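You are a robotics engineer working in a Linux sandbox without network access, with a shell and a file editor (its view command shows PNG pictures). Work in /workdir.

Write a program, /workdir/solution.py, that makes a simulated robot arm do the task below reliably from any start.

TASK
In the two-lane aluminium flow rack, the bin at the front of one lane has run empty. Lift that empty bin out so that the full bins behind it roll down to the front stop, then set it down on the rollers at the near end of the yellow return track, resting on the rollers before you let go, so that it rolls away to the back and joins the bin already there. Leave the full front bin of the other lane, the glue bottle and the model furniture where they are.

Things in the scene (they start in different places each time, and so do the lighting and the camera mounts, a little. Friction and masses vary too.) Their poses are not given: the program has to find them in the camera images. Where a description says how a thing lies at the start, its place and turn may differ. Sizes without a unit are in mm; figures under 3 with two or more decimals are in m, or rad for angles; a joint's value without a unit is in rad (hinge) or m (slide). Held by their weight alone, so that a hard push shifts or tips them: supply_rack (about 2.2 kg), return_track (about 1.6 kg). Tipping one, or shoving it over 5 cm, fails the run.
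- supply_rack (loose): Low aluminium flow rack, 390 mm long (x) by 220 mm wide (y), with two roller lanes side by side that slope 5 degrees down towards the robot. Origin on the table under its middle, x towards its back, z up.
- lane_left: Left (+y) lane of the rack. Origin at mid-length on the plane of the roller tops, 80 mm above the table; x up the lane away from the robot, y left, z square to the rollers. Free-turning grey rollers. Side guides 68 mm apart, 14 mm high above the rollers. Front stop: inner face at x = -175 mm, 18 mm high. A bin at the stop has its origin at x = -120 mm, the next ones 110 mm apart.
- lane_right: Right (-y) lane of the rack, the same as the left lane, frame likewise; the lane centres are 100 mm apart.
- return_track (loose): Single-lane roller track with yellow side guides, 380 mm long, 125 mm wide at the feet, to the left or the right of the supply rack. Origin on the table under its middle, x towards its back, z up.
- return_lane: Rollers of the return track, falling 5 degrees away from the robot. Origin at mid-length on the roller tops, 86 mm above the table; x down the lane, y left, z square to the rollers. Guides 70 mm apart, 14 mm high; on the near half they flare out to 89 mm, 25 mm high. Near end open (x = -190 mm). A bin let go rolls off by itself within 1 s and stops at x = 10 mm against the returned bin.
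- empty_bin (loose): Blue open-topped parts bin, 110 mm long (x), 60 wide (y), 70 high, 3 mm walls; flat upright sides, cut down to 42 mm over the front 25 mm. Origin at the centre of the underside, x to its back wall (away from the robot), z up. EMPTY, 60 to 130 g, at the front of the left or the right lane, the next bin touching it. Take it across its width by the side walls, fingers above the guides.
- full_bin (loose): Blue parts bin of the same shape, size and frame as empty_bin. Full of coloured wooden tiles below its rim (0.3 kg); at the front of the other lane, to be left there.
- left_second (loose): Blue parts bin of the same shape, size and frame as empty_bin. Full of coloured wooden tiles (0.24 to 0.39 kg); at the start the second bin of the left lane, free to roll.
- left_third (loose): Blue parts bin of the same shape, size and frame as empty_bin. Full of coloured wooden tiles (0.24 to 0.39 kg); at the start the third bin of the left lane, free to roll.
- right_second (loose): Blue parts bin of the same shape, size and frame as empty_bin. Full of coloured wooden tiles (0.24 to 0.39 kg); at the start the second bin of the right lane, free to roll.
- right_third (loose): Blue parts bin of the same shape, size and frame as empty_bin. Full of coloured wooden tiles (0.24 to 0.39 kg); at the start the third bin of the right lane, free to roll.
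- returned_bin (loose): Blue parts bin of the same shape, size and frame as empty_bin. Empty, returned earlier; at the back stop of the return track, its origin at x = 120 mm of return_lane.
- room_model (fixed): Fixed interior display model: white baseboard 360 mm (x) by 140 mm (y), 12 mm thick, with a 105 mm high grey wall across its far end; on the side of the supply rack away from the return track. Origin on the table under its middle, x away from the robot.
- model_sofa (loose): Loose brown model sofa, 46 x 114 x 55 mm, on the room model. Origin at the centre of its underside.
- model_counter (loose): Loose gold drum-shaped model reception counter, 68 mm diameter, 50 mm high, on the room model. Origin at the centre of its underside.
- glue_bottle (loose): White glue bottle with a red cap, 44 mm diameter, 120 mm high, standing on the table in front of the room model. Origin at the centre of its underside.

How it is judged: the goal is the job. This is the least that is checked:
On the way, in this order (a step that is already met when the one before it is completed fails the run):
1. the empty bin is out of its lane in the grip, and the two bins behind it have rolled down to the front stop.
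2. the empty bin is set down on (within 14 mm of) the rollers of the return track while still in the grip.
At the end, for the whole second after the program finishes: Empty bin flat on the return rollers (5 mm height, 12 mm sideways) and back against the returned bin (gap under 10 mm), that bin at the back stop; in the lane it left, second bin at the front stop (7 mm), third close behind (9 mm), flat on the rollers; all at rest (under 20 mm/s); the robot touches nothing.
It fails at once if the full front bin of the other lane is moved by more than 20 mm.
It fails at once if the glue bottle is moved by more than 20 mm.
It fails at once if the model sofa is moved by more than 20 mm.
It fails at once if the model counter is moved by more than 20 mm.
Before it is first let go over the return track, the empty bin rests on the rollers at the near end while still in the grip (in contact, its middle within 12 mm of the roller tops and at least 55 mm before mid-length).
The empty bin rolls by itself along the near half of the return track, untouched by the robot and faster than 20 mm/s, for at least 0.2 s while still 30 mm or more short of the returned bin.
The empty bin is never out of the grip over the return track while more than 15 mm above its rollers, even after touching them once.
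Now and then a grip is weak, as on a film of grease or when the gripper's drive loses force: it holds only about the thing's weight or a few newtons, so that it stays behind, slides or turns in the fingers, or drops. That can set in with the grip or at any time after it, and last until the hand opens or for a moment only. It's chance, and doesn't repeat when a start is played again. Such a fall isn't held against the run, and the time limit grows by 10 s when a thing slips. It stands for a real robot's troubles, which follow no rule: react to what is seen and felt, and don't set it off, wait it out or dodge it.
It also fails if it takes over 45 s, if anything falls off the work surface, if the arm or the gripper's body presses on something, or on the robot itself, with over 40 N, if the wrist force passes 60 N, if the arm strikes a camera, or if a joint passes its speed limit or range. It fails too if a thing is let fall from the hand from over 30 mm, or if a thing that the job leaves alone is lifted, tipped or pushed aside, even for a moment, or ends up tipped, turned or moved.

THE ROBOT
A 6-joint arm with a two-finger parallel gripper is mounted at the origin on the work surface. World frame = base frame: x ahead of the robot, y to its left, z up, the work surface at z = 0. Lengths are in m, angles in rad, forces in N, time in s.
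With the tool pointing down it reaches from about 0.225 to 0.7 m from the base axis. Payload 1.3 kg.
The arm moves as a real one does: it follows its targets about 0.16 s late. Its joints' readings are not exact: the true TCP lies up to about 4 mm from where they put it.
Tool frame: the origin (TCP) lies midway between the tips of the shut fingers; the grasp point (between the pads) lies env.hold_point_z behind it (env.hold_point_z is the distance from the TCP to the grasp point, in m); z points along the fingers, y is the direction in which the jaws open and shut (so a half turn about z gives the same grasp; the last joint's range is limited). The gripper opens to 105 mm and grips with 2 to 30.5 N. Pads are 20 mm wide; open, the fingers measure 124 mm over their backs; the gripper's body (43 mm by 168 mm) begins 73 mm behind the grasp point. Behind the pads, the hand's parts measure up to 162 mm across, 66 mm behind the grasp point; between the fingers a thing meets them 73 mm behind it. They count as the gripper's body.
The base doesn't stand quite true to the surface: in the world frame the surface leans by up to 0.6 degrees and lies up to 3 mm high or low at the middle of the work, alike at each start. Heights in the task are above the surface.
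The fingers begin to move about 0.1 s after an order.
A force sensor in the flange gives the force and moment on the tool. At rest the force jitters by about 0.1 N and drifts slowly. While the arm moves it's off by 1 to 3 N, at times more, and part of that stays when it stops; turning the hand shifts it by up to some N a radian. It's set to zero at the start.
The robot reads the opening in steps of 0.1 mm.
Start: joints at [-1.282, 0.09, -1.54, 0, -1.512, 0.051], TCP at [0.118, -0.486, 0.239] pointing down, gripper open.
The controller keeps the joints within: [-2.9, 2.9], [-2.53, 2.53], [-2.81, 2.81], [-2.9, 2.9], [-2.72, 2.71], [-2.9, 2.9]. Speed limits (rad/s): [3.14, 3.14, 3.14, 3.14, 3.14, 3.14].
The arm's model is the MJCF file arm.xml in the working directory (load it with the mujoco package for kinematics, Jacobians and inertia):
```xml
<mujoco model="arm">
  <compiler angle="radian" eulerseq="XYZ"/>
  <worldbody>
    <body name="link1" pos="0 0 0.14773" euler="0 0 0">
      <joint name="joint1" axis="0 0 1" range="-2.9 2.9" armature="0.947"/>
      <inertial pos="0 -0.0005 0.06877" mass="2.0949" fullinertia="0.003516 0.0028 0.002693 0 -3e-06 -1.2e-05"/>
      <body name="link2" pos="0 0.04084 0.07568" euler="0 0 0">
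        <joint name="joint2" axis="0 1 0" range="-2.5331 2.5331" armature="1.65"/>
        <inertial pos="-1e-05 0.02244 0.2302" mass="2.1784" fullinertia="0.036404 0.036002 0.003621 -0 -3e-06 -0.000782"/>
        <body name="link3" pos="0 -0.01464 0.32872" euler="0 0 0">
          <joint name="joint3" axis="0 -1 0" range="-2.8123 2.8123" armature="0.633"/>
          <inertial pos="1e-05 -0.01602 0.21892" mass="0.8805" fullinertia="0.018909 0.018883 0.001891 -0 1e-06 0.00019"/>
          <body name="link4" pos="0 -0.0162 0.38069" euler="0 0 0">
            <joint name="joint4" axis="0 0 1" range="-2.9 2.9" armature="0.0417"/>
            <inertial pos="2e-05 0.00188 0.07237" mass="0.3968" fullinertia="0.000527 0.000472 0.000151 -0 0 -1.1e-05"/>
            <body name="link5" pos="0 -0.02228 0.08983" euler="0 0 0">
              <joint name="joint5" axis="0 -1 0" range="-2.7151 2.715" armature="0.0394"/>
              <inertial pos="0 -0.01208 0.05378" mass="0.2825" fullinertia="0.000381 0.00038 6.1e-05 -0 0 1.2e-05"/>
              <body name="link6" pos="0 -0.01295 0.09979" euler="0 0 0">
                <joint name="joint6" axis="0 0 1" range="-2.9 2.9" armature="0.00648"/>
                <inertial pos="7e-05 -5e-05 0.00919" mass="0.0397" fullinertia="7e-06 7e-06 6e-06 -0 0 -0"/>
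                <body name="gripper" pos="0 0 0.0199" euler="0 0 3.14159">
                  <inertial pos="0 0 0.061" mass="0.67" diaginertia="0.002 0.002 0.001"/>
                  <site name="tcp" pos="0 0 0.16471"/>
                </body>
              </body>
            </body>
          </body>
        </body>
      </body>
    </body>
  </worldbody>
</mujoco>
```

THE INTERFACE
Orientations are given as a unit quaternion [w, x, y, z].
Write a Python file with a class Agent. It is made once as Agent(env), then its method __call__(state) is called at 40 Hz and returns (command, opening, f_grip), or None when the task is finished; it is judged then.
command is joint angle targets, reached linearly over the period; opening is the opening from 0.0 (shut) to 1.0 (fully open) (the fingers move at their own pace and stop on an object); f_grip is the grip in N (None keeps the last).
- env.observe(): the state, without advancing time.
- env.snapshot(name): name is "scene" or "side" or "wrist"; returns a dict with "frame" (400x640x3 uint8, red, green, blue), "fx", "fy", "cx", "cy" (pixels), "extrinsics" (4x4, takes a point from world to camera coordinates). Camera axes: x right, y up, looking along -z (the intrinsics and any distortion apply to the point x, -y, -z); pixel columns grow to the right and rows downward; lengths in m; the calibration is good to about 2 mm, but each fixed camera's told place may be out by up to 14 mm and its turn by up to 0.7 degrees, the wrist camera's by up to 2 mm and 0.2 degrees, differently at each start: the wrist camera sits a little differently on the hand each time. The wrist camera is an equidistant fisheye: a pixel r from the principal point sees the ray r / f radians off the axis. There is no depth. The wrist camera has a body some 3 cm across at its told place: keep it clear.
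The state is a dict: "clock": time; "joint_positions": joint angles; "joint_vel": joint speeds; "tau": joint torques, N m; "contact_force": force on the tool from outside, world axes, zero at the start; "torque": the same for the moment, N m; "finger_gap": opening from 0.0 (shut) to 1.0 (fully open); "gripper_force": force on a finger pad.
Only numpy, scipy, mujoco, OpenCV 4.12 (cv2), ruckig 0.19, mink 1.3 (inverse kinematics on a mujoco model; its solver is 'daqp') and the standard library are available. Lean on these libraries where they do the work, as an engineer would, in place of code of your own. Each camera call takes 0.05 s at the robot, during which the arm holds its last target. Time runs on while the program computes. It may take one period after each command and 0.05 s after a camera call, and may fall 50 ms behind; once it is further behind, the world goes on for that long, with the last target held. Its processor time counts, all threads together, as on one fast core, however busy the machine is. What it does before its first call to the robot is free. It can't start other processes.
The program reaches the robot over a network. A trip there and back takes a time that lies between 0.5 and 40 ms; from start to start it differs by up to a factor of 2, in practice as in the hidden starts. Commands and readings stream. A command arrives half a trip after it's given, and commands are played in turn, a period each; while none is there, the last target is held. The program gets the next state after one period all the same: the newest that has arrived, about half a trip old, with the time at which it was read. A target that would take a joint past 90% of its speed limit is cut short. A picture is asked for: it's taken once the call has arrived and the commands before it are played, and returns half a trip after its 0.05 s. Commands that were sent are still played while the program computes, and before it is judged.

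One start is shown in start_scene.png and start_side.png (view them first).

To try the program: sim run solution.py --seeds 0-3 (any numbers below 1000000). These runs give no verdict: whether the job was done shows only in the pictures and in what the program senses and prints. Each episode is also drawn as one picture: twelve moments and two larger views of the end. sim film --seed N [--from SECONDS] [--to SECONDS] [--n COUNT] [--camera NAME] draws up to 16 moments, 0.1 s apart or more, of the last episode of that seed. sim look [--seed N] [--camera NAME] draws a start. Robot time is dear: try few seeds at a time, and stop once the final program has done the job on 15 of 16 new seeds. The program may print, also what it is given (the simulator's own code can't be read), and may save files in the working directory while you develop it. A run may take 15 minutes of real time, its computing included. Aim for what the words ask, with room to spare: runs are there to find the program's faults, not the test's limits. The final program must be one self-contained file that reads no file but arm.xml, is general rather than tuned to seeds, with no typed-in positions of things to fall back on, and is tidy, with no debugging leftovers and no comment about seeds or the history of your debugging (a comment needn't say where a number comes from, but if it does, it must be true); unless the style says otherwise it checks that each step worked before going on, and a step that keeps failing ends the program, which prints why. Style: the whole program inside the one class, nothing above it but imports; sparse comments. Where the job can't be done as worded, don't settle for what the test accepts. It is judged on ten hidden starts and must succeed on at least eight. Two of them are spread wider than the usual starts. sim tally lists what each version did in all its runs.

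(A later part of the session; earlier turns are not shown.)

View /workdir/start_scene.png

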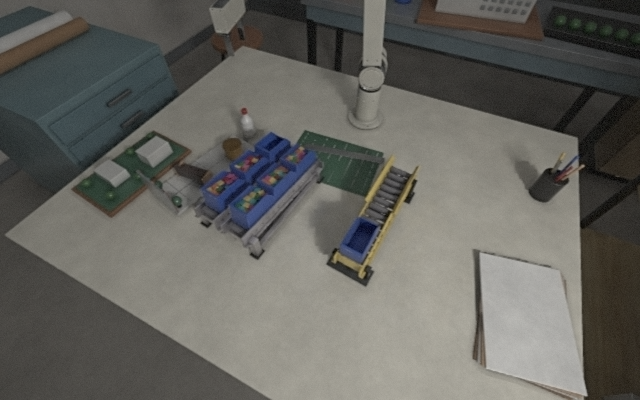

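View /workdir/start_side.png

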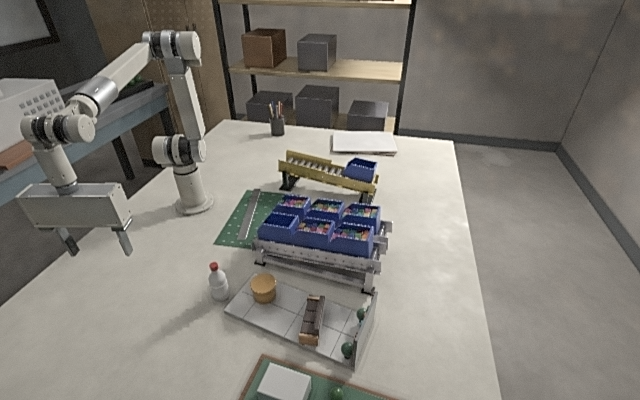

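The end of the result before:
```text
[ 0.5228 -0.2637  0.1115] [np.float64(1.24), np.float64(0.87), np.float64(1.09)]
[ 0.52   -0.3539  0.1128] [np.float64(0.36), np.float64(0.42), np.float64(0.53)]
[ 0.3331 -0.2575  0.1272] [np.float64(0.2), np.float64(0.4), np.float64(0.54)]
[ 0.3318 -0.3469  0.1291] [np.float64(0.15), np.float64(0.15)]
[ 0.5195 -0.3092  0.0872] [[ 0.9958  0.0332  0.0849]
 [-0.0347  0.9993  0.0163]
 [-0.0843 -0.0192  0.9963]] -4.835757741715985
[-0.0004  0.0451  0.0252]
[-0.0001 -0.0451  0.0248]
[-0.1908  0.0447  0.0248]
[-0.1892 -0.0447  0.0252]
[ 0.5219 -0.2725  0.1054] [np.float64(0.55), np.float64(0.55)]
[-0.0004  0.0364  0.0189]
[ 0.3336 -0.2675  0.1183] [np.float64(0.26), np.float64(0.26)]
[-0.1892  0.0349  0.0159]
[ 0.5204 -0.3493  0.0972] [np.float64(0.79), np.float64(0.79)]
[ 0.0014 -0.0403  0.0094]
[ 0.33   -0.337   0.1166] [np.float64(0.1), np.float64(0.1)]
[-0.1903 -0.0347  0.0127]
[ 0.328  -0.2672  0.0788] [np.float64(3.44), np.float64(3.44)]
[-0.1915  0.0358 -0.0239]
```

```bash
cd /workdir; cat > vis.py <<'E'
import cv2
import numpy as np
from scipy.optimize import least_squares
from scipy.spatial import ConvexHull
from scipy.spatial.transform import Rotation


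class Agent:
    BLUE, YELLOW, GREY, HAND = 0, 1, 2, 3
    SLOPE = np.radians(5)

    @staticmethod
    def pose(x=0.0, y=0.0, z=0.0, roll=0.0, pitch=0.0, yaw=0.0):
        T = np.eye(4)
        T[:3, :3] = Rotation.from_euler("xyz", [roll, pitch, yaw]).as_matrix()
        T[:3, 3] = x, y, z
        return T

    @staticmethod
    def apply(T, points):
        return points @ T[:3, :3].T + T[:3, 3]

    @staticmethod
    def prism(colour, axis, span, profile):
        """Convex solid: a profile (mm) drawn out along an axis, with points on its edges."""
        ends = [np.insert(np.array(profile, float), axis, s, axis=1) / 1000 for s in span]
        edges = list(zip(*ends)) + [e for end in ends for e in zip(end, np.roll(end, 1, 0))]
        points, tangents = [], []
        for a, b in edges:
            length = np.linalg.norm(b - a)
            count = int(length / 0.005)
            points += [a + (b - a) * (i + 0.5) / count for i in range(count)]
            tangents += [(b - a) / length] * count
        planes = np.unique(ConvexHull(np.vstack(ends)).equations.round(7) + 0.0, axis=0)
        return dict(colour=colour, planes=np.resize(planes, (7, 4)), corners=np.vstack(ends),
                    points=np.array(points), tangents=np.array(tangents))

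    def box(self, colour, x, y, z):
        return self.prism(colour, 0, x, [(y[0], z[0]), (y[1], z[0]), (y[1], z[1]), (y[0], z[1])])

    def placed(self, solids, T):
        inverse = np.linalg.inv(T)
        return [dict(colour=s["colour"], planes=s["planes"] @ inverse, corners=self.apply(T, s["corners"]),
                     points=self.apply(T, s["points"]), tangents=s["tangents"] @ T[:3, :3].T)
                for s in solids]

    def build_models(self, fy=45, fz=-28):
        side = [(-55, 0), (55, 0), (55, 70), (-30, 70), (-55, 42)]
        self.block = [self.prism(self.BLUE, 1, (-30, 30), side)]
        self.bin = [self.prism(self.BLUE, 1, (-30, -27), side), self.prism(self.BLUE, 1, (27, 30), side),
                    self.box(self.BLUE, (-55, 55), (-30, 30), (0, 3)),
                    self.box(self.BLUE, (-55, -52), (-30, 30), (0, 42)),
                    self.box(self.BLUE, (52, 55), (-30, 30), (0, 70))]
        self.rack_model = [s for x in (-0.12, -0.01, 0.10) for y in (-0.05, 0.05)
                           for s in self.placed(self.block, self.pose(x, y))]
        self.track_model = [self.box(self.GREY, (-180, 180), (-35, 35), (-20, -2))]
        for s in (-1, 1):
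            self.track_model += [
                self.box(self.YELLOW, (-190, 190), (35 * s, 38 * s), (fz, 14)),
                self.box(self.YELLOW, (-190, 190), (35 * s, fy * s), (fz, fz + 2)),
                self.prism(self.YELLOW, 0, (-190, 0), [(35 * s, 14), (36.5 * s, 13), (45.5 * s, 24.3), (44.3 * s, 25.3)])]
        self.returned_model = self.placed(self.block, self.pose(0.12))

    def digest(self, shot, fisheye):
        image = shot["frame"].astype(np.float32)
        r, g, b = cv2.split(cv2.GaussianBlur(image, (0, 0), 0.7))
        top, low = np.maximum(r, g), np.minimum(r, g) - b
        level = np.maximum(top, b) + 12
        blue = (b - top) / level
        yellow = np.minimum(low, 2 * low - 1.2 * abs(r - g)) / level
        E = np.array(shot["extrinsics"])
        return dict(image=image, E=E, origin=np.linalg.inv(E)[:3, 3], fisheye=fisheye, hand=[],
                    f=np.array([shot["fx"], -shot["fy"]]), c=np.array([shot["cx"], shot["cy"]]),
                    maps=[np.clip((blue - 0.04) / 0.26, 0, 1), np.clip((yellow - 0.10) / 0.30, 0, 1)])

    def project(self, view, points):
        p = self.apply(view["E"], points)
        if view["fisheye"]:
            r = np.hypot(p[..., 0], p[..., 1]) + 1e-12
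            scale = np.arctan2(r, -p[..., 2]) / r
        else:
            scale = 1 / np.maximum(-p[..., 2], 1e-3)
        return view["c"] + view["f"] * p[..., :2] * scale[..., None]

    @staticmethod
    def rays(view, pixels):
        a = (pixels - view["c"]) / view["f"]
        r = np.linalg.norm(a, axis=-1, keepdims=True) + 1e-12
        angle = r if view["fisheye"] else np.arctan(r)
        return np.concatenate([a / r * np.sin(angle), -np.cos(angle)], -1) @ view["E"][:3, :3]

    def cast(self, view, pixels, solids):
        """Colour of the first solid that each pixel sees (-1 for none) and its distance."""
        rays = self.rays(view, pixels).T.astype(np.float32)
        colour, depth = np.full(len(pixels), -1), np.full(len(pixels), np.inf)
        for solid in solids:
            planes = solid["planes"].astype(np.float32)
            slope = planes[:, :3] @ rays + 1e-12
            t = -(planes[:, :3] @ view["origin"].astype(np.float32) + planes[:, 3])[:, None] / slope
            enter, leave = np.where(slope < 0, t, 0).max(0), np.where(slope > 0, t, np.inf).min(0)
            hit = (enter < leave) & (enter < depth)
            colour[hit], depth[hit] = solid["colour"], enter[hit]
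        return colour, depth

    @staticmethod
    def sample(image, pixels):
        return cv2.remap(image, pixels.astype(np.float32), None, cv2.INTER_LINEAR, borderMode=cv2.BORDER_REPLICATE)

    def outline(self, view, solids, others):
        """Edge points of the solids at which their colour ends in the picture, with outward normals."""
        drawn = [s for s in solids if s["colour"] <= self.YELLOW]
        points, tangents = (np.vstack([s[key] for s in drawn]) for key in ("points", "tangents"))
        colour = np.concatenate([[s["colour"]] * len(s["points"]) for s in drawn])
        pixels = self.project(view, points)
        seen = ((pixels > 4) & (pixels < [635, 395])).all(1)
        points, tangents, colour, pixels = points[seen], tangents[seen], colour[seen], pixels[seen]
        along = self.project(view, points + 1e-4 * tangents) - pixels
        normals = along[:, ::-1] * [1, -1] / (np.linalg.norm(along, axis=1, keepdims=True) + 1e-12)
        steps = np.array([-3, -0.4, 0.4, 3])[:, None, None]
        hit, depth = (a.reshape(4, -1) for a in self.cast(
            view, (pixels + steps * normals).reshape(-1, 2), solids + others + view["hand"]))
        own = hit == colour
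        visible = np.minimum(depth[1], depth[2]) > np.linalg.norm(points - view["origin"], axis=1) - 0.012
        keep = (own[1] != own[2]) & ~np.where(own[1], own[3], own[0]) & visible & (hit != self.HAND).all(0)
        normals[own[2]] *= -1
        return points[keep], pixels[keep], normals[keep], colour[keep]

    def find_edges(self, view, pixels, normals, colour, reach):
        """Offset along each normal to where the colour ends, and whether it was found."""
        s = np.arange(-reach - 4, reach + 4.1, 0.5)
        lines = pixels[:, None] + s[:, None] * normals[:, None]
        tint = np.where(colour[:, None] == self.BLUE, *(self.sample(m, lines) for m in view["maps"]))
        drop = tint[:, :-10] - tint[:, 10:]
        s = s[5:-5]
        rgb = self.sample(view["image"], lines)
        sharp = np.linalg.norm(rgb[:, 6:-4] - rgb[:, 4:-6], axis=2)
        merit = np.maximum(drop, 0) ** 2 * np.sqrt(sharp + 1) * np.exp(-0.5 * (s / (reach + 1)) ** 2)
        best = np.clip(merit.argmax(1), 1, len(s) - 2)
        rows = np.arange(len(best))
        a, b, c = (merit[rows, best + k] for k in (-1, 0, 1))
        offset = s[best] + np.clip(0.25 * (a - c) / (a - 2 * b + c - 1e-9), -0.5, 0.5)
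        return offset, drop[rows, best] > 0.3

    def fit(self, views, model, prior, sigma, reaches, others=(), start=None):
        """Pose at which the model's outline lies on the colour edges, and the share of it that does."""
        sigma = np.array(sigma) * np.repeat([1e-3, np.pi / 180], 3)
        x = np.zeros(6) if start is None else start / sigma
        T, share = prior @ self.pose(*x * sigma), 0.0
        for reach in reaches:
            matches, total = [], 0
            for view in views:
                points, pixels, normals, colour = self.outline(view, self.placed(model, T), list(others))
                total += len(points)
                if len(points):
                    offset, ok = self.find_edges(view, pixels, normals, colour, reach)
                    matches.append((view, self.apply(np.linalg.inv(T), points[ok]), normals[ok],
                                    (pixels * normals).sum(1)[ok] + offset[ok]))
            if sum(len(m[1]) for m in matches) < 10:
                return T, 0.0

            def misses(x):
                T = prior @ self.pose(*x * sigma)
                return np.concatenate([(self.project(view, self.apply(T, points)) * normals).sum(1) - goal
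                                       for view, points, normals, goal in matches])

            def cost(x):
                e = misses(x) / (0.25 * reach)
                return np.r_[0.7 * np.sign(e) * np.sqrt(np.log1p(e * e)), x]

            x = least_squares(cost, x, method="lm", max_nfev=60, ftol=1e-4).x
            T, share = prior @ self.pose(*x * sigma), (abs(misses(x)) < 1.5).sum() / total
        return T, share

    def sweep(self, view, mask, height, size):
        """Place and turn of the rectangle (cells of 5 mm) that covers most of a mask."""
        u, v = np.meshgrid(np.arange(-0.7, 0.7, 0.005), np.arange(-0.5, 0.5, 0.005))
        best = (-1, 0, 0, 0)
        for yaw in np.radians(np.arange(-48, 49, 3)):
            x, y = 0.5 + v * np.cos(yaw) - u * np.sin(yaw), v * np.sin(yaw) + u * np.cos(yaw)
            plan = self.sample(mask, self.project(view, np.dstack([x, y, 0 * x + height])))
            plan *= (x > 0.1) & (x < 0.95) & (abs(y) < 0.62)
            cover = cv2.GaussianBlur(cv2.blur(plan, size), (0, 0), 2)
            i = np.unravel_index(cover.argmax(), cover.shape)
            best = max(best, (cover[i], x[i], y[i], yaw))
        return best[1:]
E
cat > tools.py <<'E'
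import cv2,numpy as np,pickle,glob,time
from scipy.spatial.transform import Rotation as Ro
np.set_printoptions(precision=2,suppress=True,linewidth=170)
def show(T): return np.r_[T[:3,3]*1e3,Ro.from_matrix(T[:3,:3]).as_euler('xyz',degrees=True)]
def draw(A,v,solids,others=[],k=2):
    im=cv2.resize(v['image'][...,::-1].astype(np.uint8),None,fx=k,fy=k,interpolation=cv2.INTER_CUBIC)
    P,px,n,c=A.outline(v,solids,others)
    for p in px: cv2.circle(im,tuple(np.round(((p+.5)*k-.5)*8).astype(int)),8,(0,0,255),-1,cv2.LINE_AA,3)
    return im
E
cat > t3.py <<'E'
from tools import *
from vis import Agent
A=Agent();A.build_models()
def hand(T,gap=105):
    h=[A.box(3,(-24,24),(-86,86),(-140,-76))]+[A.box(3,(-12,12),(s*gap/2,s*(gap/2+13)),(-80,2)) for s in(-1,1)]
    return A.placed(h,T)
L=pickle.load(open(sorted(glob.glob('d/q*.pkl'))[-1],'rb'))
V=[A.digest(l,l['name']=='wrist') for l in L]
for v,l in zip(V[2:],L[2:]): v['hand']=hand(l['T'])
t=time.time()
x,y,a=A.sweep(V[0],V[0]['maps'][0],.115,(35,67));rack=A.pose(x,y,.08,0,-A.SLOPE,a)@A.pose(.01)
x,y,a=A.sweep(V[0],V[0]['maps'][1],.085,(21,77));tr=A.pose(x,y,.086,0,A.SLOPE,a);print(show(rack),show(tr),time.time()-t)
TM=A.track_model+A.returned_model
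for vs in([V[0]],V[:2]):
  t=time.time()
  r2,s=A.fit(vs,A.rack_model,rack,[30,30,3,.3,.3,10],[10,6,4,3]);print(show(r2),s)
  t2,s=A.fit(vs,TM,tr,[30,30,3,.3,.3,15],[12,8,5,3]);print(show(t2),s,time.time()-t)
ims=[draw(A,v,A.placed(TM,t2)+A.placed(A.rack_model,r2)) for v in V[:2]]
for i in range(2,7):
    t=time.time();T,s=A.fit([V[i]],A.track_model,t2,[15,15,4,.5,.5,4],[20,10,5,3,2],A.placed(A.returned_model,t2));print(i,show(T@A.pose(-.115)),s,time.time()-t)
    if i in(3,4): ims.append(draw(A,V[i],A.placed(TM,T)))
for i in range(7,10):
    t=time.time();T,s=A.fit([V[i]],A.rack_model,r2,[15,15,4,.5,.5,4],[20,10,5,3]);print(i,show(T),s,time.time()-t)
    oth=A.placed(A.rack_model[1:],T)
    B,s=A.fit([V[i]],A.bin,T@A.pose(-.12,-.05),[5,5,4,.5,.5,3],[8,4,2,2],oth);print('  ',show(B),s,time.time()-t)
    if i in(7,9): ims.append(draw(A,V[i],A.placed(A.bin,B)+oth))
cv2.imwrite('m.png',np.vstack([np.hstack([j[:,200:1100] for j in ims[i:i+2]]) for i in(0,2,4)]))
E
python t3.py
```

View /workdir/m.png

```text
[573.75  77.49  80.87   0.    -5.     9.  ] [ 535.49 -287.99   86.      0.      5.      9.  ] 0.11645078659057617
[560.93  78.04  71.45  -0.09  -5.32   8.33] 0.7009646302250804
[ 525.63 -304.94   77.1    -0.46    4.7    -1.55] 0.8587699316628702 0.04077267646789551
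[555.48  76.78  70.46  -0.44  -5.14   8.11] 0.5790441176470589
[ 519.73 -309.81   71.41   -0.3     4.98   -1.73] 0.8524788391777509 0.06595921516418457
2 [ 403.52 -304.87   91.4     1.5     4.35   -1.76] 0.8481012658227848 0.025780916213989258
3 [ 406.05 -305.03   93.66    0.26    4.76   -2.31] 0.7213114754098361 0.021307945251464844
4 [ 404.98 -303.73   97.55    1.24    4.9    -2.37] 0.9515418502202643 0.0232088565826416
5 [ 406.1  -305.33   96.39   -2.55    4.71   -1.92] 0.94921875 0.023999691009521484
6 [ 403.65 -302.77   94.28    1.42    4.42   -1.89] 0.8947368421052632 0.024524688720703125
7 [551.61  81.94  81.18   0.67  -5.27   7.19] 0.66015625 0.016499757766723633
   [438.45  15.62  66.64   0.33  -4.9    6.94] 0.6511627906976745 0.03227686882019043
8 [551.39  81.87  81.93   0.54  -5.28   7.1 ] 0.9363636363636364 0.015681982040405273
   [438.57  17.45  70.29   0.64  -5.24   7.09] 0.967391304347826 0.02649688720703125
9 [553.36  80.25  82.74  -0.84  -5.46   7.2 ] 0.9583333333333334 0.01564621925354004
   [441.75  15.87  72.86  -0.78  -5.87   7.33] 0.9512195121951219 0.028995513916015625
```

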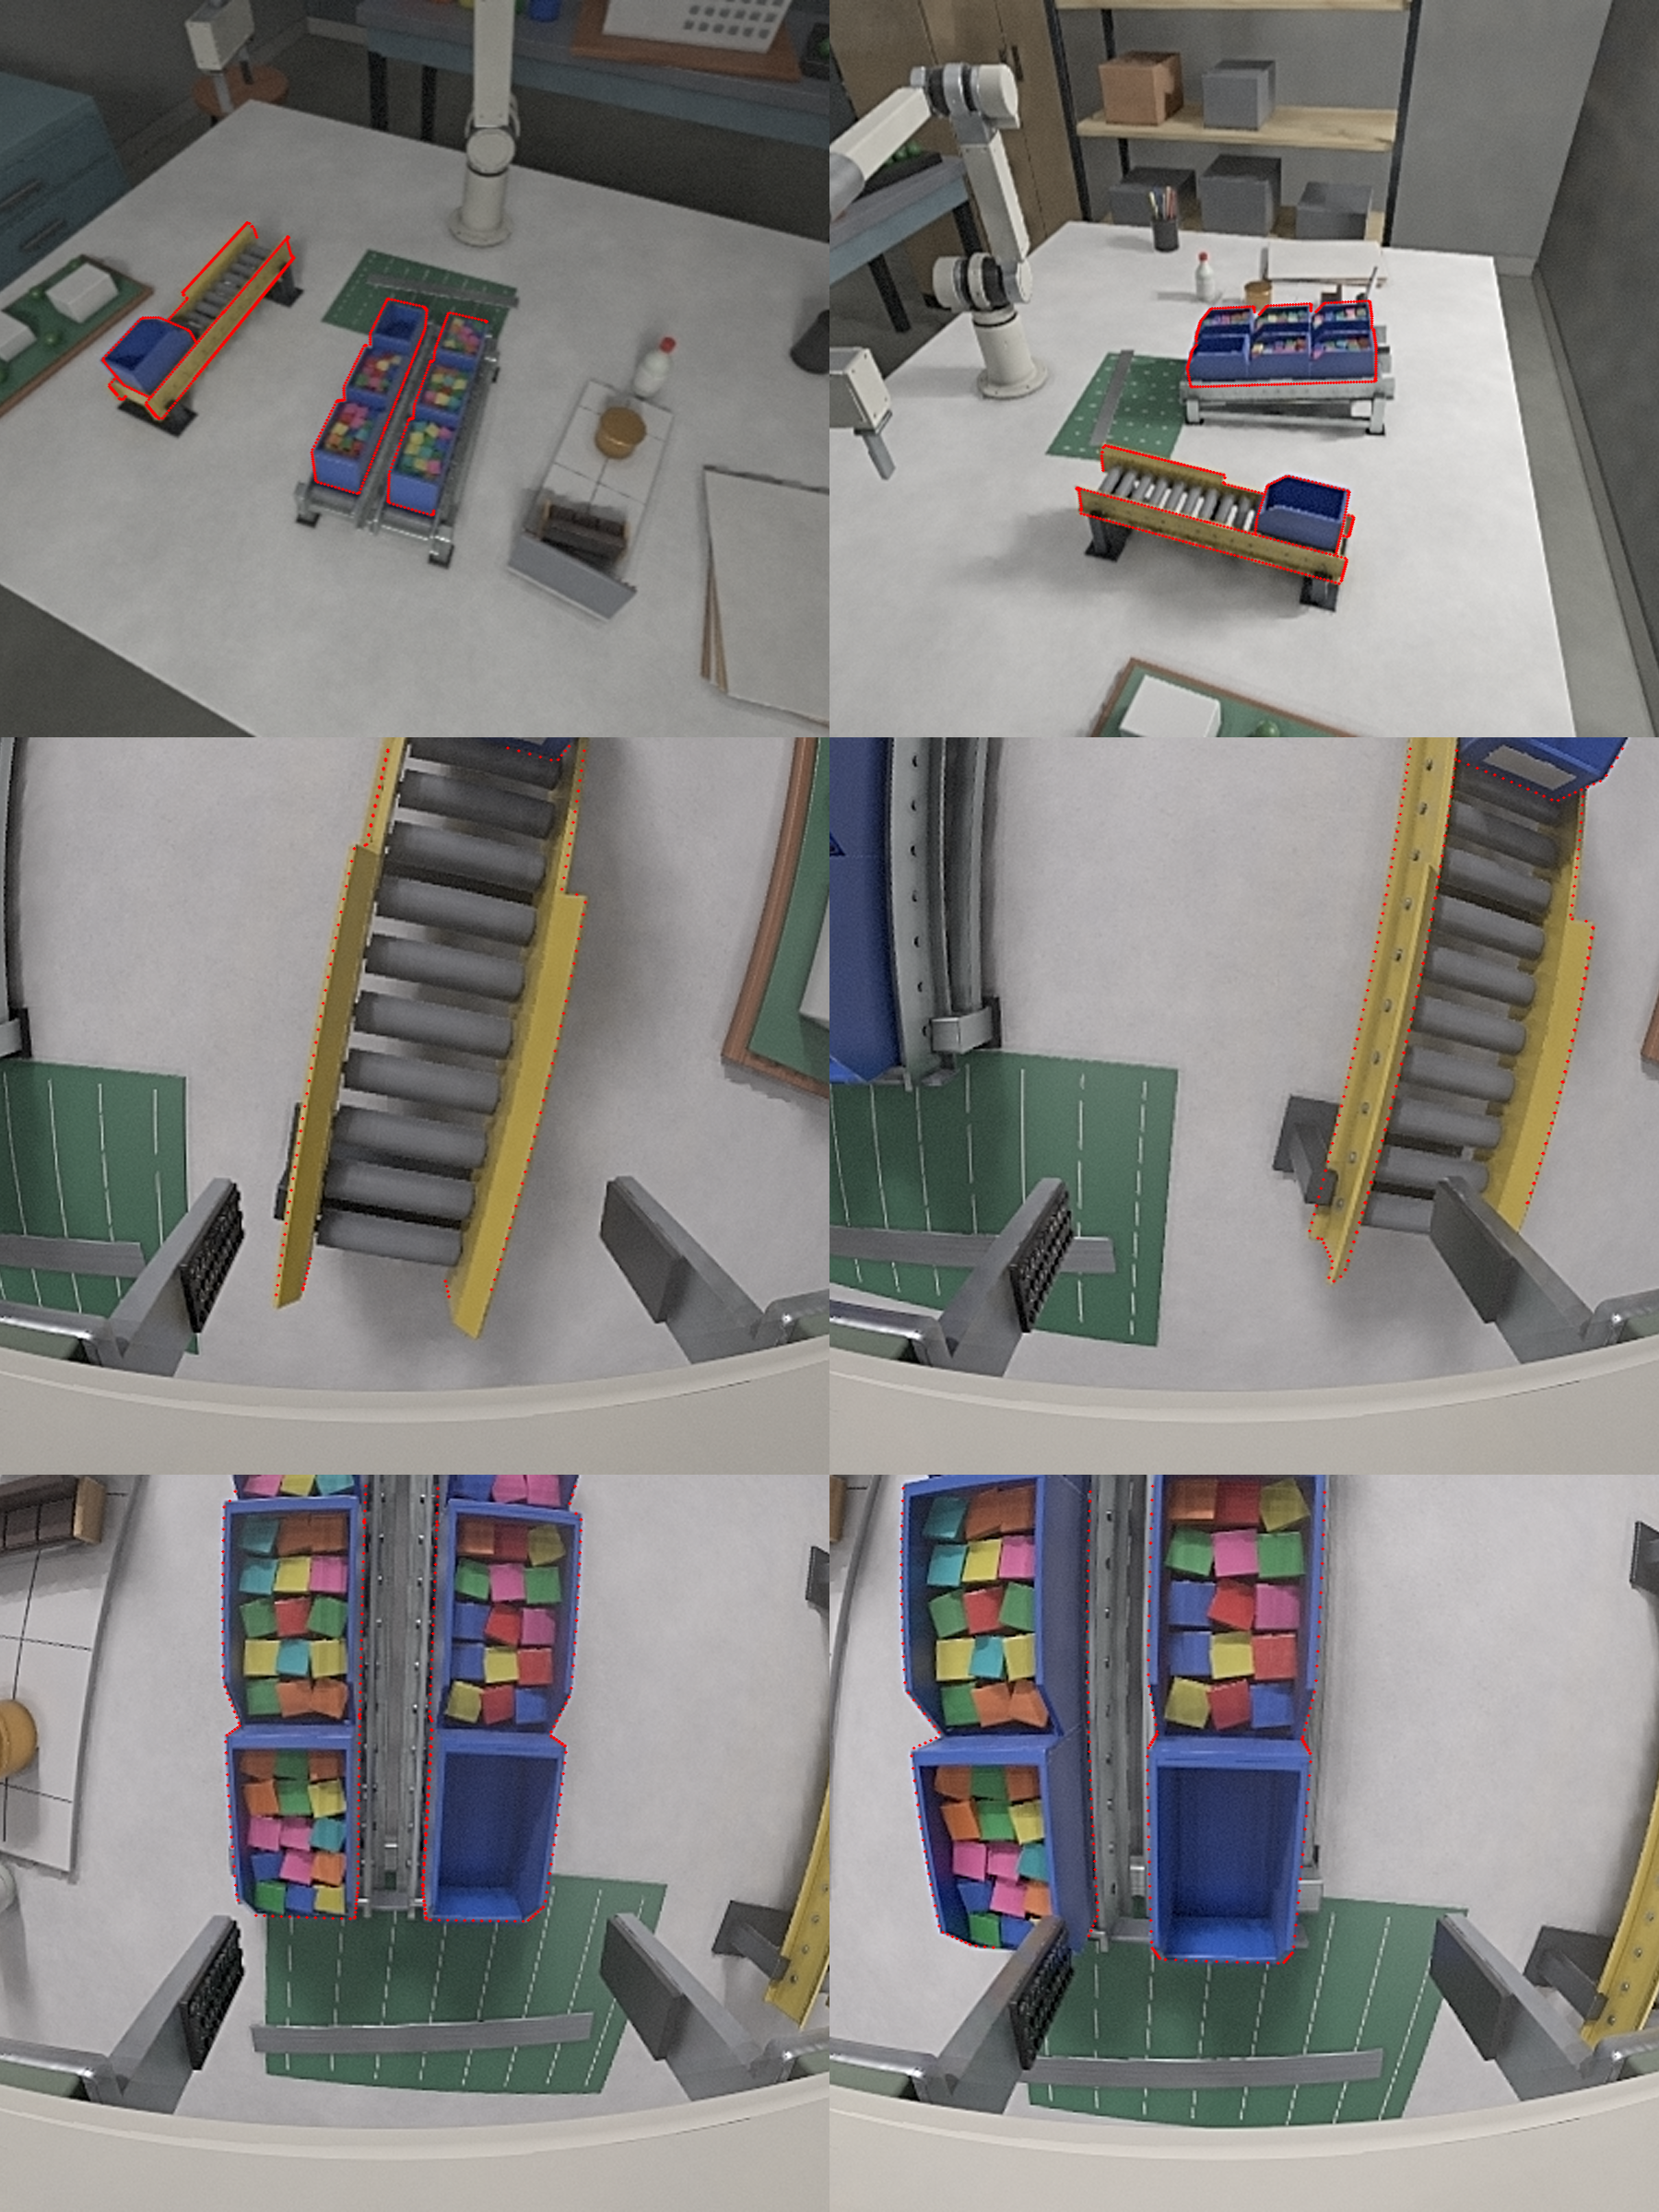

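```bash
cd /workdir; cat > t4.py <<'E'
from tools import *
from vis import Agent
A=Agent();A.build_models()
def hand(T,gap=105):
    h=[A.box(3,(-15,15),(-86,86),(-140,-85))]+[A.box(3,(-11,11),(s*gap/2,s*(gap/2+11)),(-85,1)) for s in(-1,1)]
    return A.placed(h,T)
L=pickle.load(open(sorted(glob.glob('d/q*.pkl'))[-1],'rb'))
V=[A.digest(l,l['name']=='wrist') for l in L]
for v,l in zip(V[2:],L[2:]): v['hand']=hand(l['T'])
t2=A.pose(.52,-.309,.086,0,A.SLOPE,-.035)
for fy in(42,44,46,48):
  for fz in(-24,-26,-28,-30):
    A.build_models(fy,fz)
    T,s=A.fit(V[2:],A.track_model,t2,[15,15,4,.5,.5,4],[5,3,2,2],A.placed(A.returned_model,t2))
    e=[]
    for v in V[2:]:
        P,px,n,c=A.outline(v,A.placed(A.track_model,T),A.placed(A.returned_model,T))
        if len(P): o,ok=A.find_edges(v,px,n,c,4);e+=list(o[ok])
    print(fy,fz,show(T@A.pose(-.115)),round(s,3),np.mean(np.minimum(np.abs(e),2)).round(3),np.median(e).round(2))
A.build_models(46,-26)
for i in range(2,7):
    T,s=A.fit([V[i]],A.track_model,t2,[15,15,3,.12,.12,4],[10,5,3,2],A.placed(A.returned_model,t2));print(i,show(T@A.pose(-.115)),s)
r2=A.pose(.552,.081,.08,0,-A.SLOPE,.125)
oth=A.placed(A.rack_model[1:],r2)+A.placed([A.box(2,(-195,195),(y+34*s,y+37*s),(-25,14)) for y in(-50,50) for s in(-1,1)]+[A.box(2,(-180,-175),(-90,90),(-25,18))],r2)
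for vs in([V[7]],[V[8]],[V[9]],V[7:]):
    B,s=A.fit(vs,A.bin,r2@A.pose(-.12,-.05),[5,5,3,.12,.12,3],[8,4,2,2],oth);print('  ',show(B),s)
E
python t4.py
```

```text
42 -24 [ 401.68 -303.93   94.5     0.85    4.51   -1.76] 0.559 1.199 0.54
42 -26 [ 401.6  -303.97   94.46    0.87    4.5    -1.74] 0.568 1.182 0.55
42 -28 [ 401.82 -304.     94.37    0.9     4.51   -1.74] 0.621 1.141 0.58
42 -30 [ 401.74 -303.99   94.33    0.99    4.57   -1.75] 0.682 1.04 0.47
44 -24 [ 401.69 -303.95   94.45    0.98    4.53   -1.74] 0.631 1.12 0.52
44 -26 [ 401.62 -303.92   94.43    1.      4.53   -1.75] 0.651 1.084 0.5
44 -28 [ 401.84 -303.94   94.34    1.02    4.56   -1.74] 0.732 0.983 0.46
44 -30 [ 401.78 -303.96   94.61    0.87    4.36   -1.74] 0.746 0.914 0.08
46 -24 [ 402.08 -304.08   94.44    0.39    4.57   -1.99] 0.704 1.0 0.27
46 -26 [ 402.05 -304.11   94.34    0.29    4.57   -1.94] 0.812 0.897 0.31
46 -28 [ 402.17 -304.22   94.59    0.32    4.55   -1.95] 0.822 0.813 0.08
46 -30 [ 402.29 -304.35   94.95    0.19    4.34   -1.94] 0.832 0.861 -0.14
48 -24 [ 402.02 -304.04   94.45    0.31    4.59   -2.  ] 0.796 0.902 -0.02
48 -26 [ 402.26 -304.1    94.61    0.32    4.6    -2.04] 0.792 0.836 -0.11
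48 -28 [ 402.38 -304.22   95.02    0.22    4.45   -2.06] 0.807 0.869 -0.43
48 -30 [ 402.18 -304.15   94.77    0.33    4.07   -2.14] 0.756 0.974 -0.51
2 [ 405.39 -304.38   95.      0.04    4.97   -2.03] 0.8356164383561644
3 [ 404.87 -304.46   95.92    0.08    4.91   -2.06] 0.706766917293233
4 [ 404.66 -304.36   96.99    0.17    4.96   -2.37] 0.9651741293532339
5 [ 405.85 -304.83   95.86   -0.36    4.91   -1.98] 0.9389312977099237
6 [ 403.84 -302.93   94.92    0.11    4.93   -1.95] 0.9335443037974683
   [438.78  15.9   67.6    0.03  -5.     6.83] 0.6985294117647058
   [438.51  16.83  70.08   0.04  -5.01   6.89] 0.9411764705882353
   [441.11  16.68  72.29  -0.01  -5.03   7.19] 0.9512195121951219
   [439.34  16.66  69.97   0.04  -5.05   7.08] 0.7564575645756457
```

```bash
cd /workdir; python - <<'E'
v=open('vis.py').read()
body=v[v.index('    @staticmethod\n    def pose'):]
body=body.replace("self, fy=45, fz=-28","self").replace("(fz, 14)","(-28, 14)").replace("fy * s), (fz, fz + 2)","46 * s), (-28, -26)")
body=body.replace('''        self.rack_model = [s for x in (-0.12, -0.01, 0.10) for y in (-0.05, 0.05)
                           for s in self.placed(self.block, self.pose(x, y))]
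''','''        self.rack_frame = [self.box(self.GREY, (-180, -175), (-90, 90), (-25, 18))] + [
            self.box(self.GREY, (-195, 195), (y + 34 * s, y + 37 * s), (-25, 14)) for y in (-50, 50) for s in (-1, 1)]
''')
head='''import cv2
import mink
import mujoco
import numpy as np
from ruckig import InputParameter, Ruckig, Trajectory
from scipy.optimize import least_squares
from scipy.spatial import ConvexHull
from scipy.spatial.transform import Rotation


class Agent:
    """Moves the empty bin from the flow rack to the return track."""

    DT = 0.025
    FULL_GAP = 0.105
    SLOPE = np.radians(5)
    BLUE, YELLOW, GREY, HAND = range(4)
    SLOTS = (-0.12, -0.01, 0.10)
    GRIP_FORCE = 25.0
    CLEAR_GAP = 0.086
    SET_DOWN_X = -0.115

    class Failure(Exception):
        pass

    class Slip(Exception):
        pass

    def __init__(self, env):
        self.env = env
        self.arm = mink.Configuration(mujoco.MjModel.from_xml_path("arm.xml"))
        self.reach = mink.FrameTask("tcp", "site", position_cost=1.0, orientation_cost=0.3)
        self.build_models()
        self.down = self.pose(roll=np.pi)
        # TCP in the bin's frame: over its centre of mass, finger tips well above the guides.
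        self.grasp = self.pose(0.004, 0, 0.038) @ self.down
        self.state = self.q = self.mount = self.held = None
        self.gap = self.FULL_GAP
        self.steps = self.job()

    def __call__(self, state):
        self.state = state
        if self.q is None:
            self.q = np.array(state["joint_positions"])
        try:
            next(self.steps)
        except StopIteration:
            return None
        except self.Failure as reason:
            print("Stopped:", reason)
            return None
        return self.q.copy(), self.gap / self.FULL_GAP, self.GRIP_FORCE

    # The job

    def job(self):
        self.survey()
        yield from self.measure_track()
        where = yield from self.measure_rack()
        for attempt in range(4):
            try:
                yield from self.pick(where)
                yield from self.carry()
                yield from self.set_down()
                break
            except self.Slip as reason:
                print("Slip:", reason)
                where = yield from self.recover()
        yield from self.wait(1.5)
        self.look()

    def recover(self):
        self.held = None
        self.look()
        self.gap = self.CLEAR_GAP
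        yield from self.wait(0.6)
        T = self.fk(self.q)
        T[2, 3] = 0.28
        yield from self.glide(T)
        yield from self.settle()
        self.look(), self.look("scene"), self.look("side")
        raise self.Failure("slip")

    def survey(self):
        view = self.look("scene")
        x, y, yaw = self.sweep(view, view["maps"][self.BLUE], 0.115, (35, 67))
        rack = self.pose(x, y, 0.08, 0, -self.SLOPE, yaw)
        self.rack, rack_share = self.fit([view], self.rack_model(), rack, (30, 30, 1, .1, .1, 10), (10, 6, 4, 3))
        x, y, yaw = self.sweep(view, view["maps"][self.YELLOW], 0.085, (21, 77))
        track = self.pose(x, y, 0.086, 0, self.SLOPE, yaw)
        self.track, track_share = self.fit([view], self.track_model + self.returned_model, track,
                                           (30, 30, 1, .1, .1, 15), (12, 8, 5, 3))
        if min(rack_share, track_share) < 0.2:
            raise self.Failure("the rack and the return track were not both found")

    def level(self, T, height, pitch):
        return self.pose(T[0, 3], T[1, 3], height, 0, pitch, np.arctan2(T[1, 0], T[0, 0]))

    def measure_track(self):
        for _ in range(3):
            yield from self.travel(self.track @ self.pose(self.SET_DOWN_X, 0.012, 0.13) @ self.down)
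            yield from self.settle()
            prior = self.level(self.track, 0.086, self.SLOPE)
            self.track, share = self.fit([self.look()], self.track_model + self.returned_model, prior,
                                         (20, 20, 3, .12, .12, 4), (30, 16, 8, 4, 2))
            if share > 0.5:
                return
        raise self.Failure("the return track could not be measured")

    def measure_rack(self):
        yield from self.travel(self.rack @ self.pose(-0.11, 0.012, 0.17) @ self.down)
        yield from self.settle()
        view = self.look()
        self.rack, share = self.fit([view], self.rack_model(), self.level(self.rack, 0.08, -self.SLOPE),
                                    (20, 20, 3, .12, .12, 4), (24, 14, 8, 4, 3))
        left, right = (self.emptiness(view, self.rack @ self.pose(self.SLOTS[0], y)) for y in (0.05, -0.05))
        if share < 0.35 or max(left, right) < 0.8 or abs(left - right) < 0.2:
            raise self.Failure("no single empty front bin was seen in the rack")
        self.lane = 0.05 if left > right else -0.05
        slot = self.rack @ self.pose(self.SLOTS[0], self.lane)
        yield from self.glide(slot @ self.pose(0, 0, 0.075) @ self.grasp, 0.3)
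        yield from self.settle()
        where, share = self.fit([view, self.look()], self.bin, slot, (4, 4, 3, .12, .12, 3), (8, 4, 2, 2),
                                self.scenery(rolled=False))
        if share < 0.4:
            raise self.Failure("the empty bin could not be measured")
        return where

    def pick(self, where):
        self.gap = self.CLEAR_GAP
        yield from self.wait(0.2)
        yield from self.glide(where @ self.grasp, 0.12)
        yield from self.settle()
        self.gap = 0.0
        yield from self.wait(0.7)
        self.held = np.linalg.inv(self.grasp)
        self.check_hold()
        yield from self.glide(self.pose(z=0) @ where @ self.pose(0, 0, 0.012) @ self.grasp, 0.1)
        yield from self.wait(0.15)
        self.check_hold()
        yield from self.glide(where @ self.pose(-0.003, 0, 0.098) @ self.grasp, 0.25)
        yield from self.wait(0.15)
        self.check_hold()

    def carry(self):
        yield from self.travel(self.track @ self.pose(self.SET_DOWN_X, 0, 0.072) @ np.linalg.inv(self.held))
        yield from self.wait(0.15)
        self.check_hold()

    def set_down(self):
        def tool(height):
            return self.track @ self.pose(self.SET_DOWN_X, 0, height) @ np.linalg.inv(self.held)
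        yield from self.glide(tool(0.008), 0.15)
        yield from self.settle()
        self.check_hold()
        rest = self.state["contact_force"][2]
        yield from self.glide(tool(-0.008), 0.012, stop=lambda: self.state["contact_force"][2] - rest > 2.5)
        yield from self.wait(0.3)
        self.check_hold()
        self.held = None
        self.gap = self.CLEAR_GAP
        yield from self.wait(0.6)
        yield from self.glide(tool_up := self.fk(self.q) @ self.pose(z=-0.09), 0.2)

    def check_hold(self):
        view = self.look()
        seen, share = self.fit([view], self.bin, view["tool"] @ self.held, (5, 2, 6, .5, 6, .5), (16, 8, 4, 2))
        self.held = np.linalg.inv(view["tool"]) @ seen

    # Motion

    def fk(self, q):
        self.arm.update(np.asarray(q))
        return self.arm.get_transform_frame_to_world("tcp", "site").as_matrix()

    def ik(self, T, seed):
        self.arm.update(seed)
        self.reach.set_target(mink.SE3.from_matrix(T))
        for _ in range(40):
            step = mink.solve_ik(self.arm, [self.reach], 1.0, "daqp", damping=1e-6)
            self.arm.integrate_inplace(step, 0.4 / max(abs(step).max(), 0.4))
            if abs(step).max() < 2e-3:
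                break
        if np.linalg.norm(self.reach.compute_error(self.arm)) > 2e-3:
            raise self.Failure("a pose is out of the arm's reach")
        return self.arm.q

    def profile(self, speed, acceleration):
        """Jerk-limited progress from 0 to 1, one value a period."""
        limits, path = InputParameter(1), Trajectory(1)
        limits.current_position, limits.target_position = [0.0], [1.0]
        limits.max_velocity, limits.max_acceleration, limits.max_jerk = [speed], [acceleration], [8 * acceleration]
        Ruckig(1).calculate(limits, path)
        times = np.arange(self.DT, path.duration + self.DT, self.DT)
        return [path.at_time(min(t, path.duration))[0][0] for t in times]

    def tick(self):
        yield
        if self.held is not None and self.state["finger_gap"] * self.FULL_GAP < 0.05:
            raise self.Slip("the bin has left the fingers")

    def wait(self, seconds):
        for _ in range(round(seconds / self.DT)):
            yield from self.tick()

    def settle(self):
        for _ in range(24):
            yield from self.tick()
            if abs(self.state["joint_positions"] - self.q).max() < 0.0015:
                return

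    def travel(self, T):
        """Joint-space move, for open space."""
        azimuth = np.arctan2(T[1, 3], T[0, 3])
        twist = (azimuth - np.arctan2(-T[0, 1], -T[1, 1]) * -1 + np.pi) % (2 * np.pi) - np.pi
        start, goal = self.q, self.ik(T, np.array([azimuth, 0.1, -1.6, 0, -1.45, np.clip(twist, -2.8, 2.8)]))
        span = max((abs(goal - start) * [1, 1.3, 1.3, .7, .7, .6]).max(), 1e-3)
        for u in self.profile(1.3 / span, 3.0 / span):
            self.q = start + u * (goal - start)
            yield from self.tick()

    def glide(self, T, speed=0.2, stop=None):
        """Straight-line move; returns whether stop() cut it short."""
        start = self.fk(self.q)
        shift = T[:3, 3] - start[:3, 3]
        turn = Rotation.from_matrix(T[:3, :3] @ start[:3, :3].T).as_rotvec()
        span = max(np.linalg.norm(shift), 0.15 * np.linalg.norm(turn), 1e-4)
        for u in self.profile(speed / span, 1.0 / span):
            step = np.eye(4)
            step[:3, :3] = Rotation.from_rotvec(u * turn).as_matrix() @ start[:3, :3]
            step[:3, 3] = start[:3, 3] + u * shift
            self.q = self.ik(step, self.q)
            yield from self.tick()
            if stop and stop():
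                return True
        return False

    # Vision

    def look(self, camera="wrist"):
        view = self.digest(self.env.snapshot(camera), camera == "wrist")
        if camera == "wrist":
            if self.mount is None:
                self.mount = view["E"] @ self.fk(self.env.observe()["joint_positions"])
            view["tool"] = np.linalg.inv(view["E"]) @ self.mount
        else:
            view["tool"] = self.fk(self.state["joint_positions"])
        half = 500 * self.FULL_GAP * self.state["finger_gap"]
        hand = [self.box(self.HAND, (-15, 15), (-86, 86), (-160, -85))] + [
            self.box(self.HAND, (-11, 11), (s * half, s * (half + 11)), (-85, 1)) for s in (-1, 1)]
        view["hand"] = self.placed(hand, view["tool"])
        return view

    def rack_model(self, lane=None, gone=None):
        return self.rack_frame + [s for x in self.SLOTS for y in (-0.05, 0.05) if (x, y) != (gone, lane)
                                  for s in self.placed(self.block, self.pose(x, y))]

    def scenery(self, rolled):
        """Everything modelled but the empty bin, before or after the bins behind it have rolled down."""
        return (self.placed(self.rack_model(self.lane, self.SLOTS[2 if rolled else 0]), self.rack)
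                + self.placed(self.track_model + self.returned_model, self.track))

    def emptiness(self, view, where):
        """Share of a bin's mouth that shows blue rather than tiles."""
        x, y = np.meshgrid(np.linspace(-0.03, 0.04, 12), np.linspace(-0.018, 0.018, 7))
        pixels = self.project(view, self.apply(where, np.dstack([x, y, 0 * x + 0.055])))
        return (self.sample(view["maps"][self.BLUE], pixels) > 0.4).mean()

'''.replace("np.arctan2(-T[0, 1], -T[1, 1]) * -1","np.arctan2(T[0, 1], -T[1, 1])")
open('solution.py','w').write(head+body)
E
cat > devtail.py <<'E'

Base=Agent
import pickle,time,sys
np.set_printoptions(precision=1,suppress=True,linewidth=170)
def show(T): return np.r_[T[:3,3]*1e3,Rotation.from_matrix(T[:3,:3]).as_euler('xyz',degrees=True)]
class Agent(Base):
    def __init__(s,env):
        s.shots=[];s.trace=[];s.notes=[];s.tag='%d'%(time.time()*100%1e9);print('tag',s.tag)
        super().__init__(env)
    def digest(s,shot,fe):
        s.shots.append(dict(shot,fisheye=fe,state=s.state,held=s.held)); return super().digest(shot,fe)
    def fit(s,views,model,prior,*a,**k):
        T,sh=super().fit(views,model,prior,*a,**k)
        who=sys._getframe(1).f_code.co_name
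        s.shots[-1].setdefault('fits',[]).append((who,T,sh))
        if who in QUIET: return T,sh
        x=''
        if s.held is not None: x='grasp %s Fg %.1f gap %.1f'%(show(np.linalg.inv(T)@views[-1]['tool']@s.down),s.state['gripper_force'],s.state['finger_gap']*105)
        if VERB: print('%.2f #%d'%(s.state['clock'],len(s.shots)-1),who,show(T),'%.2f'%sh,x)
        return T,sh
    def __call__(s,st):
        try: r=super().__call__(st)
        except Exception:
            s.dump();raise
        s.trace.append((st,s.q.copy(),s.gap))
        if r is None: s.dump()
        else: r=inject(s,r)
        return r
    def dump(s):
        pickle.dump(dict(shots=s.shots,trace=s.trace,mount=s.mount,**{k:getattr(s,k,None) for k in('rack','track','lane')}),open('d/r%s.pkl'%s.tag,'wb'))
QUIET=();VERB=1
def inject(s,r): return r
E
cat solution.py devtail.py > dev.py; sim run dev.py --seeds 0-1
```

```text
seed 0: ran (15.62 s, 0.17 s of it while the program computed)
  peaks (forces smoothed over 0.04 s; joint_speed as a share of its limit): {'wrist_N': 6.18, 'joint_speed': 0.51}
  printed:
    tag 922428246
    0.00 #0 survey [545.8  81.   80.9   0.2  -5.   -8.7] 0.92 
    0.00 #0 survey [ 501.4 -180.3   85.9   -0.7    5.     3.6] 0.85 
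    1.90 #1 measure_track [ 515.5 -177.7   85.9    0.1    4.9    3.2] 0.91 
    3.33 #2 measure_rack [557.8  84.5  80.8   0.1  -5.1  -8.9] 0.69 
    4.29 #3 measure_rack [447.4 151.7  71.4   0.1  -5.2  -9.2] 0.77 
    6.30 #4 check_hold [445.1 152.6  68.2   0.1  -3.8  -8.8] 0.69 grasp [ 6.  -0.2 41.5 -0.1 -1.4 -0.3] Fg 25.0 gap 59.8
    6.88 #5 check_hold [444.5 150.6  75.6  -0.1  -4.7  -8.7] 0.77 grasp [ 5.3 -0.2 40.8 -0.2 -0.2 -0.5] Fg 25.0 gap 59.8
    7.82 #6 check_hold [434.5 153.2 165.3   0.1  -5.1  -8.9] 0.79 grasp [ 4.8  0.2 39.7 -0.1  0.1 -0.2] Fg 25.0 gap 59.8
    9.18 #7 check_hold [ 408.7 -182.   170.2   -0.     4.2    3.1] 0.54 grasp [ 4.7 -0.  39.5 -0.2  0.5 -0.2] Fg 25.0 gap 59.8
    10.15 #8 check_hold [ 401.7 -184.   104.2    0.1    4.6    3.4] 0.71 grasp [ 5.2 -0.1 39.6 -0.2  0.9 -0.4] Fg 25.0 gap 59.8
    11.29 #9 check_hold [ 403.4 -184.8   97.7    0.     4.     3.2] 0.63 grasp [ 5.1 -0.2 39.4 -0.4  1.3 -0.4] Fg 25.0 gap 59.8
seed 1: ran (15.57 s, 0.17 s of it while the program computed)
  peaks (forces smoothed over 0.04 s; joint_speed as a share of its limit): {'wrist_N': 7.37, 'joint_speed': 0.4}
  printed:
    tag 922428246
    0.00 #0 survey [563.4  80.9  78.6   0.1  -5.1   8.1] 0.60 
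    0.00 #0 survey [ 528.8 -299.7   84.8   -0.9    4.9   -1.7] 0.83 
    1.81 #1 measure_track [ 520.  -308.3   86.     0.1    4.9   -2.1] 0.83 
    3.39 #2 measure_rack [551.4  81.6  81.    0.3  -5.1   7.1] 0.63 
    4.35 #3 measure_rack [439.3  17.3  70.    0.5  -5.1   7.1] 0.68 
    6.39 #4 check_hold [439.4  19.2  70.6   0.   -4.9   6.9] 0.60 grasp [ 3.8 -2.1 37.6  0.5 -0.2  0.1] Fg 25.0 gap 59.8
    6.97 #5 check_hold [438.9  18.6  77.3  -0.4  -5.8   7.2] 0.80 grasp [ 3.6 -1.9 37.8  1.   0.9 -0.1] Fg 25.0 gap 59.8
    7.91 #6 check_hold [428.8  17.6 163.1   0.2  -7.2   7.3] 0.92 grasp [ 3.  -2.2 37.6  0.3  2.6 -0.2] Fg 25.0 gap 59.8
    9.20 #7 check_hold [ 412.6 -303.7  169.     0.     4.4   -2.4] 0.92 grasp [ 2.9 -2.  37.6  0.2  2.9  0.1] Fg 25.0 gap 59.8
    10.17 #8 check_hold [ 406.4 -303.8  104.3    0.1    4.8   -2. ] 1.00 grasp [ 3.  -2.3 37.5  0.1  3.1  0.1] Fg 25.0 gap 59.8
    11.28 #9 check_hold [ 407.5 -304.8   98.     0.1    4.3   -2.1] 1.00 grasp [ 3.  -2.4 37.7 -0.1  3.4  0.2] Fg 25.0 gap 59.8
seed 0 drawn, picture: /workdir/pics/film_4_0.png
seed 1 drawn, picture: /workdir/pics/film_4_1.png
2 run
```

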